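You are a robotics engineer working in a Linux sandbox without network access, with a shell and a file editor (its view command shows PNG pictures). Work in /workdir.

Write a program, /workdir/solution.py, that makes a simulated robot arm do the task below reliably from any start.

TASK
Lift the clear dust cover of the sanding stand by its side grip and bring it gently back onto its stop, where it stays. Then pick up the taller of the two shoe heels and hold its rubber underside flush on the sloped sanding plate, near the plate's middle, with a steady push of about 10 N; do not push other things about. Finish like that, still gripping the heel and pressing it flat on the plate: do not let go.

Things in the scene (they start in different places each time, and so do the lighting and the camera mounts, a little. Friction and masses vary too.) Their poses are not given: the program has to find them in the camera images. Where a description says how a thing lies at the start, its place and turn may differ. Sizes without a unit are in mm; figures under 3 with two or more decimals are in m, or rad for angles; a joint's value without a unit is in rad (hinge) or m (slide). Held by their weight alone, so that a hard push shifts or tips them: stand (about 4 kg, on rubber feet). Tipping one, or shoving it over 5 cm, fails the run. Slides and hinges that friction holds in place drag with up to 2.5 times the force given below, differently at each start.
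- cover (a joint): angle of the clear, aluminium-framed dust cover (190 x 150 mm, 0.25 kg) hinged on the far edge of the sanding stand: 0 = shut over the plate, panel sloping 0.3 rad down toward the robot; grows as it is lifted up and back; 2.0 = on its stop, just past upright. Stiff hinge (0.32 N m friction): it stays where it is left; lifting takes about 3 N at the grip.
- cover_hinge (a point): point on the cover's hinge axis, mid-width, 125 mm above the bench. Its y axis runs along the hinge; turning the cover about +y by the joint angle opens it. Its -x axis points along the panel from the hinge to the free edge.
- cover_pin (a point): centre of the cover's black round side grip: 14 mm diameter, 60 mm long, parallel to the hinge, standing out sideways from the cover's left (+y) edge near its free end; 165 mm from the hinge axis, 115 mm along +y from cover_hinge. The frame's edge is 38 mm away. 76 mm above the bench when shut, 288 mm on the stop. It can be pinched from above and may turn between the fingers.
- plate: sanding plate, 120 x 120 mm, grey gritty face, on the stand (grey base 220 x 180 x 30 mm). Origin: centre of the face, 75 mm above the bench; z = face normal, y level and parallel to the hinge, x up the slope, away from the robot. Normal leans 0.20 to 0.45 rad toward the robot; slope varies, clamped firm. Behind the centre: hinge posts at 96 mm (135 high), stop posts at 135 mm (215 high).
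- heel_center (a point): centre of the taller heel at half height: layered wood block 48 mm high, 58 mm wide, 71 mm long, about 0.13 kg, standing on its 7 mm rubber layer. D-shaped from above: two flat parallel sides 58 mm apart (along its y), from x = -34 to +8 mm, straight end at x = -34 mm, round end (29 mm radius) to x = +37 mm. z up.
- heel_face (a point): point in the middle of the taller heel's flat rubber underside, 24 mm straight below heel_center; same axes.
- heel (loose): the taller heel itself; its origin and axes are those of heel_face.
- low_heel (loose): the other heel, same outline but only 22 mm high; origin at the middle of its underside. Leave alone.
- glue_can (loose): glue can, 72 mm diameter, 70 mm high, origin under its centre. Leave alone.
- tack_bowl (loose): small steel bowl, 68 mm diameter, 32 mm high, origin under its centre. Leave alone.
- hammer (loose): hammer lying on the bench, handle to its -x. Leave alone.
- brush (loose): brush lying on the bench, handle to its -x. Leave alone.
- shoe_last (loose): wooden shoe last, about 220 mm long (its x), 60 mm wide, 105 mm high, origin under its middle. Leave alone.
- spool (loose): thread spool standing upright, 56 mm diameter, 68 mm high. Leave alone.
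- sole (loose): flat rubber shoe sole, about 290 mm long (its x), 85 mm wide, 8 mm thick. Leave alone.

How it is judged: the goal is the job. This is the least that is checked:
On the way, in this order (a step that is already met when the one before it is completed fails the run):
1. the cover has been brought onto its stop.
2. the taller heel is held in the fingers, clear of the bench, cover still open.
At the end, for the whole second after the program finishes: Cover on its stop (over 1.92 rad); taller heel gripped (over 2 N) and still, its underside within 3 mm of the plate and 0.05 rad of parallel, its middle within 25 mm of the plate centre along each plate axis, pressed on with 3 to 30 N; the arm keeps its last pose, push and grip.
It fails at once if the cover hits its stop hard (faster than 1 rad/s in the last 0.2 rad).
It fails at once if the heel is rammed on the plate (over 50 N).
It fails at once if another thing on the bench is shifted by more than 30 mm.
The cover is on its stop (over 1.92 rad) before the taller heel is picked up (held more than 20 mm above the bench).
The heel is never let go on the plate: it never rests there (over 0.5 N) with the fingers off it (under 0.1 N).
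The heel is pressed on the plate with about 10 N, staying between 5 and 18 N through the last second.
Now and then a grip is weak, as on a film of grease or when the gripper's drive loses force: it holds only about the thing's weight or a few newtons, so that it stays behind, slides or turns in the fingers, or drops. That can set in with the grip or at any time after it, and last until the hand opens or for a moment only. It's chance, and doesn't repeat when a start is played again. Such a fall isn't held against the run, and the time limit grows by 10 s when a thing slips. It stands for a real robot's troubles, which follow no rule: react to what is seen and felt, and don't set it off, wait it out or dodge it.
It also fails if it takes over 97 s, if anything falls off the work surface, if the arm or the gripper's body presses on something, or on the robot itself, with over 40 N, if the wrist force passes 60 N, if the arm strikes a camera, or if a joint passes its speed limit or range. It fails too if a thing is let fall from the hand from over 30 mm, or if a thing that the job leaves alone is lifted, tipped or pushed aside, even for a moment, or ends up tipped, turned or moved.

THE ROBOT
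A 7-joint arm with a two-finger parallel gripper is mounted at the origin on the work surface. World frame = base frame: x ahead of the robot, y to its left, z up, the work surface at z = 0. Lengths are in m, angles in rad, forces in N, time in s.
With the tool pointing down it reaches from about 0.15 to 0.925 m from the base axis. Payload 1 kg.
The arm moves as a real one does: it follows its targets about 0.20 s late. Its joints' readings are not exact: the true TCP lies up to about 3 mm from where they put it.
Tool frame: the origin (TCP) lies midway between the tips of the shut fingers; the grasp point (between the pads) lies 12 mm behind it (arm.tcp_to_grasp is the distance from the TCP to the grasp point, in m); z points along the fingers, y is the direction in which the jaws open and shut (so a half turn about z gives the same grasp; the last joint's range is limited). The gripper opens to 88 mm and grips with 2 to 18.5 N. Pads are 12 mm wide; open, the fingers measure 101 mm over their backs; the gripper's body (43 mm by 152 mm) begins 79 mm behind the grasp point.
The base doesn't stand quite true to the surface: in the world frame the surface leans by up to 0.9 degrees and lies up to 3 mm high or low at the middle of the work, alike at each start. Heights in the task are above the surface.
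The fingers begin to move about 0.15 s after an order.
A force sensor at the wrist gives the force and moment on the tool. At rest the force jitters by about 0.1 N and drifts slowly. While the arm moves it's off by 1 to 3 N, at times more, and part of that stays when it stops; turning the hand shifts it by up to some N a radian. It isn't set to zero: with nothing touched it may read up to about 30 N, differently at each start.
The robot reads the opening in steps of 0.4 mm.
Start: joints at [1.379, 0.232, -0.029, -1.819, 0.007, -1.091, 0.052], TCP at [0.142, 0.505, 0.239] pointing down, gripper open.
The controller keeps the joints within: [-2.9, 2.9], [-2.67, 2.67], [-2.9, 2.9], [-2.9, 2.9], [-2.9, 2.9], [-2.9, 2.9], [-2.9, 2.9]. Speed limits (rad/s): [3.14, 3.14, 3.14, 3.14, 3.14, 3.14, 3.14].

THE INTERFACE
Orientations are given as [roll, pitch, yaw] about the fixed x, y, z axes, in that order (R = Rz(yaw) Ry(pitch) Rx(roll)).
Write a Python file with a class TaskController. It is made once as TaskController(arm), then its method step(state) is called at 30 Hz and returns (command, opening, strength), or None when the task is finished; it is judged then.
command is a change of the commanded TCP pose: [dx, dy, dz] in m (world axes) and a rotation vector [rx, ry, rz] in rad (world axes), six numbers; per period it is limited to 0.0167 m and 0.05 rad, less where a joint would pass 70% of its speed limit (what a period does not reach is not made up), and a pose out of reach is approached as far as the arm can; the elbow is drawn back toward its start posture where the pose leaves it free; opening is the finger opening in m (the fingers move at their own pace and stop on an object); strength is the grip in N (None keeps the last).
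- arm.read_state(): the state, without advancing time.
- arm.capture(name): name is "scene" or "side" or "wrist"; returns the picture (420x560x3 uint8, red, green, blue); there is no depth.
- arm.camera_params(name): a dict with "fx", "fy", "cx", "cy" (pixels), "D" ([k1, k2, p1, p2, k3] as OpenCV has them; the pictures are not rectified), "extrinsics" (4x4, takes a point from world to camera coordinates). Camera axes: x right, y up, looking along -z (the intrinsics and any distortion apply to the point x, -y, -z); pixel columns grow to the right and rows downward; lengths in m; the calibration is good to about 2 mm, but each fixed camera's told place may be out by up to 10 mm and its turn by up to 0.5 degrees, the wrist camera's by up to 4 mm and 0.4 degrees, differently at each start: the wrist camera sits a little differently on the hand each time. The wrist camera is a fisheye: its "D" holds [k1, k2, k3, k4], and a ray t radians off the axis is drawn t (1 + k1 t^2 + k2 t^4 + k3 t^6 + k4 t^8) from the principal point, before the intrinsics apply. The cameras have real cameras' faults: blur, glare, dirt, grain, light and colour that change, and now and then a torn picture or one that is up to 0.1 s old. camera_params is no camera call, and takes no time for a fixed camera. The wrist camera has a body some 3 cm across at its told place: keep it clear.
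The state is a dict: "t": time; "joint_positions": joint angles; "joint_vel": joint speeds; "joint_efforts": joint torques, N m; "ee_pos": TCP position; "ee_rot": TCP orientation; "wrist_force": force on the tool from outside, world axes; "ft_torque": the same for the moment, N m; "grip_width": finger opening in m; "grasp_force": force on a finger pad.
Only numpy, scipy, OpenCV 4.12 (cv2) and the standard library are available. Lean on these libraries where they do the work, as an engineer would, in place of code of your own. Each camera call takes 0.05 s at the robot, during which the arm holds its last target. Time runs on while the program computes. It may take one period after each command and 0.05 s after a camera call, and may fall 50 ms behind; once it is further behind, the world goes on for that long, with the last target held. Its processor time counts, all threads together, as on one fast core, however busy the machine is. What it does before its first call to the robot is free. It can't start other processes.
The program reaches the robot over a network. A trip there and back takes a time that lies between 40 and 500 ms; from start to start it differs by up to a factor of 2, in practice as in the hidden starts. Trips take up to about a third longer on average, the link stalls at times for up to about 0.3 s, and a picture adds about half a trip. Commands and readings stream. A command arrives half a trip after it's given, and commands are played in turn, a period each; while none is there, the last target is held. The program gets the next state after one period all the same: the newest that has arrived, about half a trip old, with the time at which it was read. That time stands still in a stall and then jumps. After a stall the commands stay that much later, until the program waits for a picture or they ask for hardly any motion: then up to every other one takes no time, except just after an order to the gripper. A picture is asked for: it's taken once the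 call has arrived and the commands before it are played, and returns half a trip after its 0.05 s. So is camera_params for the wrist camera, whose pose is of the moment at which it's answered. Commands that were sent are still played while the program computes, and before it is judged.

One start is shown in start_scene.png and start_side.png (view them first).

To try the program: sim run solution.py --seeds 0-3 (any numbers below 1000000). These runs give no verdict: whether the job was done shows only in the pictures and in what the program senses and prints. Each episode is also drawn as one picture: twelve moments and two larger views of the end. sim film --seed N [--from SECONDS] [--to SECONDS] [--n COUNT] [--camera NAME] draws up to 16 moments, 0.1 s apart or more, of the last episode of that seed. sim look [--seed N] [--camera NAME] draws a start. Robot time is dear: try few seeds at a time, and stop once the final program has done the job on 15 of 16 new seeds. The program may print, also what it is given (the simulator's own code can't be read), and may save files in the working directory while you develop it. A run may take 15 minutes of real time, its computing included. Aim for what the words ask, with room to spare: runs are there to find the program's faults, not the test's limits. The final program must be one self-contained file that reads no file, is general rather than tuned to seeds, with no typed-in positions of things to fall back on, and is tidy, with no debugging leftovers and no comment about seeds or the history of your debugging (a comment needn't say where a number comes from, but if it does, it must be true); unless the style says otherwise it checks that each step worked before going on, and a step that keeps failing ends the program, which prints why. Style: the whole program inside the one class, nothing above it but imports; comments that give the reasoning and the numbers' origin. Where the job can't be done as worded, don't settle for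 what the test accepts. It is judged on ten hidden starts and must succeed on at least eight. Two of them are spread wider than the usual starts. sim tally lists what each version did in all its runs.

View /workdir/start_scene.png

View /workdir/start_side.png

```bash
cd /workdir; ls -la; sim --help; sim run --help; sim film --help; sim look --help; nproc; python3 -c "import cv2,scipy,numpy;print(cv2.__version__,scipy.__version__,numpy.__version__)"
```

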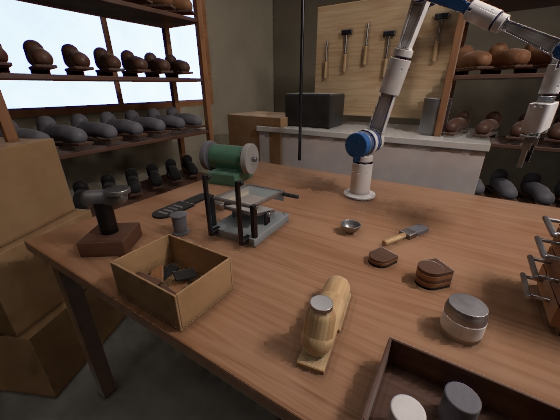

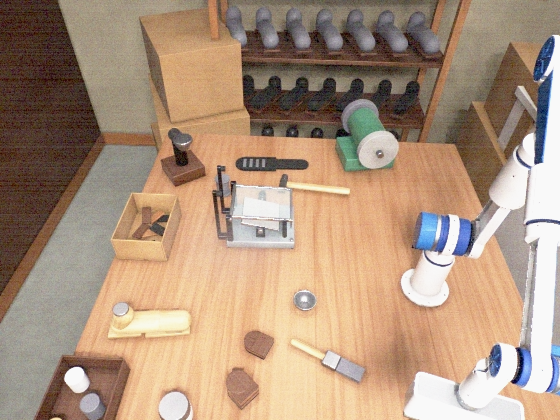

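```text
total 712
drwxr-xr-x  3 agent agent   4096 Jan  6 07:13 .
drwxr-xr-x 23 root  root    4096 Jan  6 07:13 ..
drwxr-xr-x  2 agent agent   4096 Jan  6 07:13 pics
-rw-r--r--  1 agent agent 268919 Jan  1  1970 start_scene.png
-rw-r--r--  1 agent agent 443643 Jan  1  1970 start_side.png
usage: sim [-h] {run,look,film,tally} ...

positional arguments:
  {run,look,film,tally}

options:
  -h, --help            show this help message and exit
usage: sim run [-h] [--seeds SEEDS] [--film] program

positional arguments:
  program

options:
  -h, --help     show this help message and exit
  --seeds SEEDS
  --film
usage: sim film [-h] [--seed SEED] [--from START] [--to STOP] [--n N]
                [--camera CAMERA]

options:
  -h, --help       show this help message and exit
  --seed SEED
  --from START
  --to STOP
  --n N
  --camera CAMERA
usage: sim look [-h] [--seed SEED] [--camera CAMERA]

options:
  -h, --help       show this help message and exit
  --seed SEED
  --camera CAMERA
4
4.12.0 1.16.1 2.3.5
```

```bash
cd /workdir; for s in 0 1 2 3 4 5; do sim look --seed $s; done; sim look --seed 0 --camera wrist; ls -la pics; sim tally
```

```text
picture: /workdir/pics/look_1.png
picture: /workdir/pics/look_2.png
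picture: /workdir/pics/look_3.png
picture: /workdir/pics/look_4.png
picture: /workdir/pics/look_5.png
picture: /workdir/pics/look_6.png
picture: /workdir/pics/look_7.png
total 2472
drwxr-xr-x 2 agent agent   4096 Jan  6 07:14 .
drwxr-xr-x 3 agent agent   4096 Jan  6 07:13 ..
-rw-r--r-- 1 agent agent 510846 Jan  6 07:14 look_1.png
-rw-r--r-- 1 agent agent 306407 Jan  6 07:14 look_2.png
-rw-r--r-- 1 agent agent 296882 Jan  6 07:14 look_3.png
-rw-r--r-- 1 agent agent 304487 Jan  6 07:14 look_4.png
-rw-r--r-- 1 agent agent 304478 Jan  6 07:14 look_5.png
-rw-r--r-- 1 agent agent 515891 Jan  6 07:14 look_6.png
-rw-r--r-- 1 agent agent 273100 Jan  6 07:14 look_7.png
no runs yet
```

```bash
cd /workdir; python3 -c "
import cv2,numpy as np
ims=[cv2.imread(f'pics/look_{i}.png') for i in range(1,8)]
print([i.shape for i in ims])
cv2.imwrite('m.png',np.vstack([np.hstack(ims[0:3]),np.hstack(ims[3:6])]))"
```

View /workdir/m.png

View /workdir/pics/look_7.png

```text
[(420, 560, 3), (420, 560, 3), (420, 560, 3), (420, 560, 3), (420, 560, 3), (420, 560, 3), (420, 560, 3)]
```

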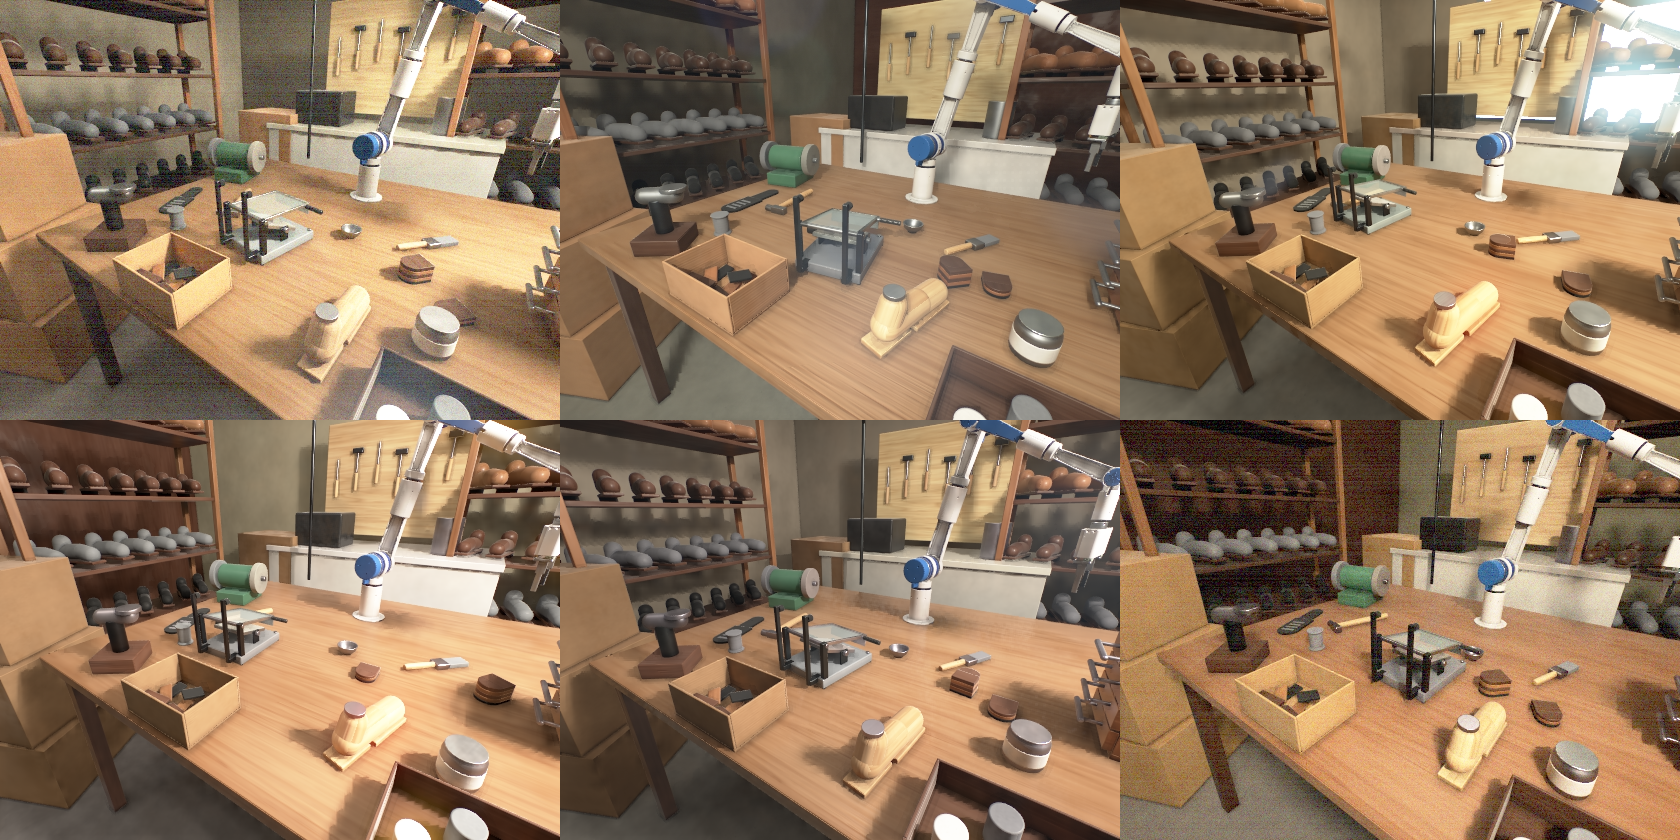

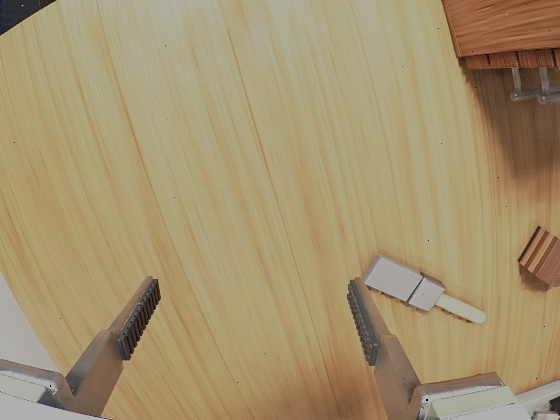

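```bash
cd /workdir; for s in 0 1 2 3 4 5; do sim look --seed $s --camera side; done; python3 -c "
import cv2,numpy as np
ims=[cv2.imread(f'pics/look_{i}.png') for i in range(8,14)]
cv2.imwrite('m.png',np.vstack([np.hstack(ims[0:3]),np.hstack(ims[3:6])]))"
mkdir -p data
cat > p0.py <<'E'
import numpy as np,time
np.set_printoptions(precision=4,suppress=True,linewidth=160)
class TaskController:
    def __init__(s,arm):
        s.arm=arm
        print(arm.read_state(), arm.tcp_to_grasp, [a for a in dir(arm) if not a.startswith('_')])
        for n in ['scene','side','wrist']:
            p=arm.camera_params(n);print(n,p);print(np.linalg.inv(p['extrinsics']))
            print(arm.read_state()['t'])
        s.n=0
    def step(s,st):
        s.n+=1
        print(st['t'],st['ee_pos'],st['wrist_force'])
        if s.n>10:return None
        return np.zeros(6),0.088,None
E
sim run p0.py --seeds 0
```

View /workdir/m.png

```text
picture: /workdir/pics/look_8.png
picture: /workdir/pics/look_9.png
picture: /workdir/pics/look_10.png
picture: /workdir/pics/look_11.png
picture: /workdir/pics/look_12.png
picture: /workdir/pics/look_13.png
seed 0: ran (1.82 s)
  peaks (forces smoothed over 0.04 s; joint_speed as a share of its limit): {'wrist_N': 0.01, 'joint_speed': 0.0}
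  printed:
    {'t': 0.0, 'joint_positions': array([ 1.3795,  0.2322, -0.0286, -1.8194,  0.0076, -1.0907,  0.0521]), 'joint_vel': array([-0.0013, -0.0005, -0.0014, -0.0001,  0.0007,  0.0022, -0.0001]), 'joint_efforts': array([ -0.0855, -10.8817,  -0.4034,   6.6173,  -0.2276,   0.0214,   0.0161]), 'ee_pos': array([0.1424, 0.5054, 0.2381]), 'ee_rot': array([-3.1415,  0.0006,  1.296 ]), 'wrist_force': array([  3.6981,   6.9557, -11.6411]), 'ft_torque': array([ 0.1785, -0.2241, -0.0789]), 'grasp_force': 0.0, 'grip_width': 0.08817900000000001} 0.0115 ['IKError', 'camera_params', 'capture', 'read_state', 'tcp_to_grasp']
    scene {'fx': 288.3222222222222, 'fy': 288.3222222222222, 'cx': 279.5, 'cy': 209.5, 'D': array([-0.0091,  0.0116,  0.    ,  0.    ,  0.    ]), 'extrinsics': array([[-0.5708,  0.821 ,  0.0165,  0.3737],
           [-0.3236, -0.2434,  0.9143,  0.0444],
           [ 0.7546,  0.5165,  0.4046, -1.2729],
           [ 0.    ,  0.    ,  0.    ,  1.    ]])}
    [[-0.5708 -0.3236  0.7546  1.1882]
     [ 0.821  -0.2434  0.5165  0.3615]
     [ 0.0165  0.9143  0.4046  0.4682]
     [ 0.      0.      0.      1.    ]]
    0.0
    side {'fx': 412.7375, 'fy': 412.7375, 'cx': 267.425, 'cy': 230.41249999999997, 'D': array([-0.0166,  0.    ,  0.    ,  0.    ,  0.    ]), 'extrinsics': array([[-0.993 , -0.1158,  0.0235,  0.4821],
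           [ 0.0996, -0.713 ,  0.694 , -0.2064],
           [-0.0636,  0.6915,  0.7195, -1.1957],
           [ 0.    ,  0.    ,  0.    ,  1.    ]])}
    [[-0.993   0.0996 -0.0636  0.4232]
     [-0.1158 -0.713   0.6915  0.7356]
     [ 0.0235  0.694   0.7195  0.9923]
     [ 0.      0.      0.      1.    ]]
    0.0
    wrist {'fx': 366.8875, 'fy': 366.625, 'cx': 279.5, 'cy': 209.5, 'D': array([-0.012,  0.   ,  0.   ,  0.   ]), 'extrinsics': array([[ 0.9623, -0.2719,  0.    , -0.0138],
           [ 0.2582,  0.9137, -0.3138, -0.4576],
           [ 0.0853,  0.302 ,  0.9495, -0.5572],
           [ 0.    ,  0.    ,  0.    ,  1.    ]])}
    [[ 0.9623  0.2582  0.0853  0.1789]
     [-0.2719  0.9137  0.302   0.5827]
     [ 0.     -0.3138  0.9495  0.3854]
     [ 0.      0.      0.      1.    ]]
    0.0583
    0.0583 [0.1424 0.5054 0.2381] [  3.7861   6.9802 -11.5849]
    0.0917 [0.1424 0.5054 0.2381] [  3.6284   6.8858 -11.5332]
    0.125 [0.1424 0.5054 0.2381] [  3.7448   6.898  -11.5754]
    0.1583 [0.1424 0.5054 0.2381] [  3.6108   7.0228 -11.7303]
    0.1917 [0.1424 0.5054 0.2381] [  3.7505   6.9897 -11.6189]
    0.225 [0.1424 0.5054 0.2381] [  3.8242   6.9855 -11.7319]
    0.2583 [0.1424 0.5054 0.2381] [  3.6627   7.0525 -11.6151]
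    0.2917 [0.1424 0.5054 0.2381] [  3.8006   6.7722 -11.7197]
    0.325 [0.1424 0.5054 0.2381] [  3.6648   7.025  -11.5932]
    0.3583 [0.1424 0.5054 0.2381] [  3.7025   6.686  -11.612 ]
    0.3917 [0.1424 0.5054 0.2382] [  3.7016   6.9506 -11.6319]
seed 0 drawn, picture: /workdir/pics/film_1_0.png
1 run
```

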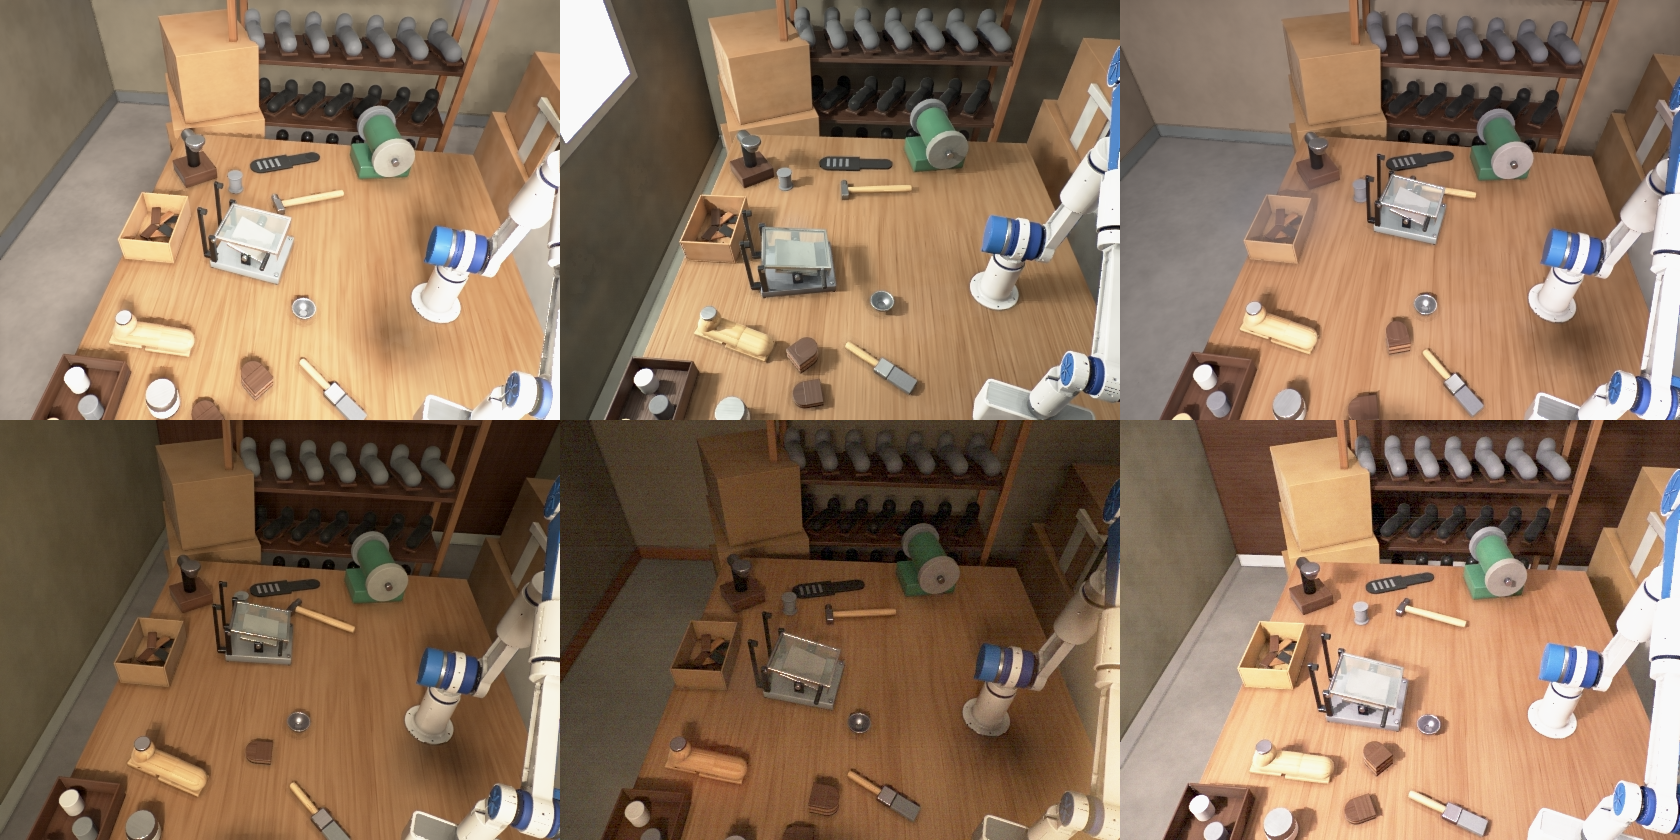

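```bash
cd /workdir; cat > survey.py <<'E'
import numpy as np,time,pickle,os
from scipy.spatial.transform import Rotation as Rot
np.set_printoptions(precision=4,suppress=True,linewidth=160)
class TaskController:
    def __init__(s,arm):
        s.arm=arm; s.st=arm.read_state(); s.p=s.st['ee_pos'].copy(); s.R=Rot.from_euler('xyz',s.st['ee_rot']); s.g=s.run(); s.v=[]; s.log=[];s.open=0.088
    def step(s,st):
        s.st=st; s.log.append((st,s.p.copy(),s.R.as_quat()))
        c=next(s.g,None)
        if c is None:
            pickle.dump((s.v,s.log),open('data/survey_%d.pkl'%len(os.listdir('data')),'wb')); return None
        return c,s.open,None
    def move(s,p,R,v=0.3,w=1.0):
        p0=s.p.copy();R0=s.R;rv=(R*R0.inv()).as_rotvec()
        T=max(np.linalg.norm(p-p0)/v,np.linalg.norm(rv)/w,0.3)*1.5;n=int(T*30)+1
        for i in range(1,n+1):
            u=i/n;u=u*u*(3-2*u);q=p0+u*(p-p0);Q=Rot.from_rotvec(rv*u)*R0
            c=np.r_[q-s.p,(Q*s.R.inv()).as_rotvec()];s.p=q;s.R=Q;yield c
        for i in range(14): yield np.zeros(6)
        print(s.st['t'],s.st['ee_pos']-s.p,(Rot.from_euler('xyz',s.st['ee_rot'])*s.R.inv()).as_rotvec(),s.st['joint_positions'],s.st['wrist_force'])
    def snap(s,n):
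        im=s.arm.capture(n);s.v.append((n,im,s.arm.camera_params(n),s.arm.read_state()))
    def run(s):
        for n in ['scene','side','scene','side','wrist']: s.snap(n)
        def D(yaw,tx=0,ty=0): return Rot.from_rotvec([tx,ty,0])*Rot.from_euler('xyz',[np.pi,0,yaw])
        for p,R in [((.5,.33,.2),D(1.3)),((.5,.26,.12),D(0.3)),((.5,.1,.25),D(1.57)),((.5,.1,.14),D(1.57,-0.6)),((.5,-.0,.25),D(1.57,0)),((.55,-.1,.27),D(0)),((.36,-.1,.16),D(0,0,-.7))]:
            yield from s.move(np.array(p),R); s.snap('wrist')
        s.open=0.0
        for i in range(45): yield np.zeros(6)
        s.snap('wrist')
E
sim run survey.py --seeds 0-1
cat > mont.py <<'E'
import pickle,sys,cv2,numpy as np
def mont(ims,c=3):
    ims=list(ims)
    while len(ims)%c: ims.append(np.zeros_like(ims[0]))
    return np.vstack([np.hstack(ims[i:i+c]) for i in range(0,len(ims),c)])
if __name__=='__main__':
    v,l=pickle.load(open(sys.argv[1],'rb'))[:2]
    cv2.imwrite(sys.argv[2],mont([x[1][...,::-1] for x in v if x[0]=='wrist']))
E
ls data; python3 mont.py data/survey_0.pkl m.png;python3 mont.py data/survey_1.pkl m2.png
```

View /workdir/m.png

View /workdir/m2.png

```text
seed 0: ran (21.02 s)
  peaks (forces smoothed over 0.04 s; joint_speed as a share of its limit): {'wrist_N': 0.49, 'joint_speed': 0.63}
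  printed:
    3.7 [-0.0007  0.0004  0.0005] [ 0.0007 -0.0002  0.0007] [ 0.727   0.4091 -0.1205 -1.6733  0.0553 -1.0619 -0.7113] [  3.359    7.0756 -11.8417]
    6.0583 [ 0.0002 -0.0002  0.0005] [-0.0003 -0.0005  0.002 ] [ 0.706   0.4644 -0.2234 -1.8168  0.1291 -0.8742  0.1206] [  4.2308   6.867  -11.7521]
    8.8167 [-0.0003  0.0002 -0.0002] [ 0.0004  0.0005 -0.0021] [ 0.281   0.1937 -0.0258 -1.8393  0.0061 -1.109  -1.315 ] [  3.3288   7.2582 -12.1412]
    10.5667 [0.0006 0.0002 0.0016] [ 0.0059 -0.0013 -0.0002] [ 0.6082  0.4781 -0.1046 -1.897  -0.5154 -1.1366 -0.7531] [  3.3273   6.8384 -12.0001]
    12.325 [-0.0005 -0.0006 -0.001 ] [-0.0042  0.0014 -0.0023] [ 0.1673  0.1905 -0.1189 -1.8497  0.0205 -1.1045 -1.5263] [  3.1783   7.5501 -11.7001]
    15.5167 [0.0005 0.0001 0.0002] [-0.0002 -0.0005  0.0018] [ 0.0475  0.2975 -0.2147 -1.6709  0.0675 -1.18   -0.1855] [  3.6063   6.2807 -11.7401]
    17.4417 [0.0084 0.0015 0.0053] [0.0033 0.0278 0.004 ] [ 0.3277 -0.1068 -0.6273 -2.4751  0.903  -0.1763 -1.1698] [  3.9094   6.0536 -11.8303]
seed 1: ran (20.97 s)
  peaks (forces smoothed over 0.04 s; joint_speed as a share of its limit): {'wrist_N': 0.47, 'joint_speed': 0.63}
  printed:
    3.6917 [-0.0007  0.0003  0.0005] [ 0.0007 -0.0002  0.0007] [ 0.727   0.4091 -0.1205 -1.6733  0.0553 -1.0619 -0.7112] [ 1.0822 -6.5132 -3.3985]
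    6.05 [ 0.0002 -0.0002  0.0005] [-0.0003 -0.0005  0.0019] [ 0.706   0.4644 -0.2234 -1.8168  0.1291 -0.8742  0.1206] [ 0.7291 -6.7968 -2.6322]
    8.8 [-0.0003  0.0002 -0.0002] [ 0.0004  0.0005 -0.0021] [ 0.281   0.1937 -0.0258 -1.8393  0.0061 -1.109  -1.315 ] [ 1.0805 -6.4428 -3.1649]
    10.55 [0.0006 0.0002 0.0016] [ 0.006  -0.0013 -0.0002] [ 0.6082  0.4781 -0.1046 -1.897  -0.5154 -1.1366 -0.7531] [ 1.3435 -6.3419 -2.9858]
    12.3 [-0.0005 -0.0006 -0.001 ] [-0.0042  0.0014 -0.0023] [ 0.1673  0.1904 -0.1189 -1.8497  0.0205 -1.1045 -1.5263] [ 1.3271 -6.3797 -2.614 ]
    15.4833 [0.0005 0.0001 0.0002] [-0.0002 -0.0004  0.0018] [ 0.0475  0.2975 -0.2147 -1.6709  0.0675 -1.18   -0.1855] [ 0.6681 -6.8327 -2.9548]
    17.4083 [0.0084 0.0015 0.0053] [0.0033 0.0278 0.004 ] [ 0.3278 -0.1068 -0.6274 -2.4751  0.903  -0.1763 -1.1697] [ 0.4188 -6.8366 -3.6306]
seed 0 drawn, picture: /workdir/pics/film_3_0.png
seed 1 drawn, picture: /workdir/pics/film_3_1.png
2 run
survey_0.pkl
survey_1.pkl
```

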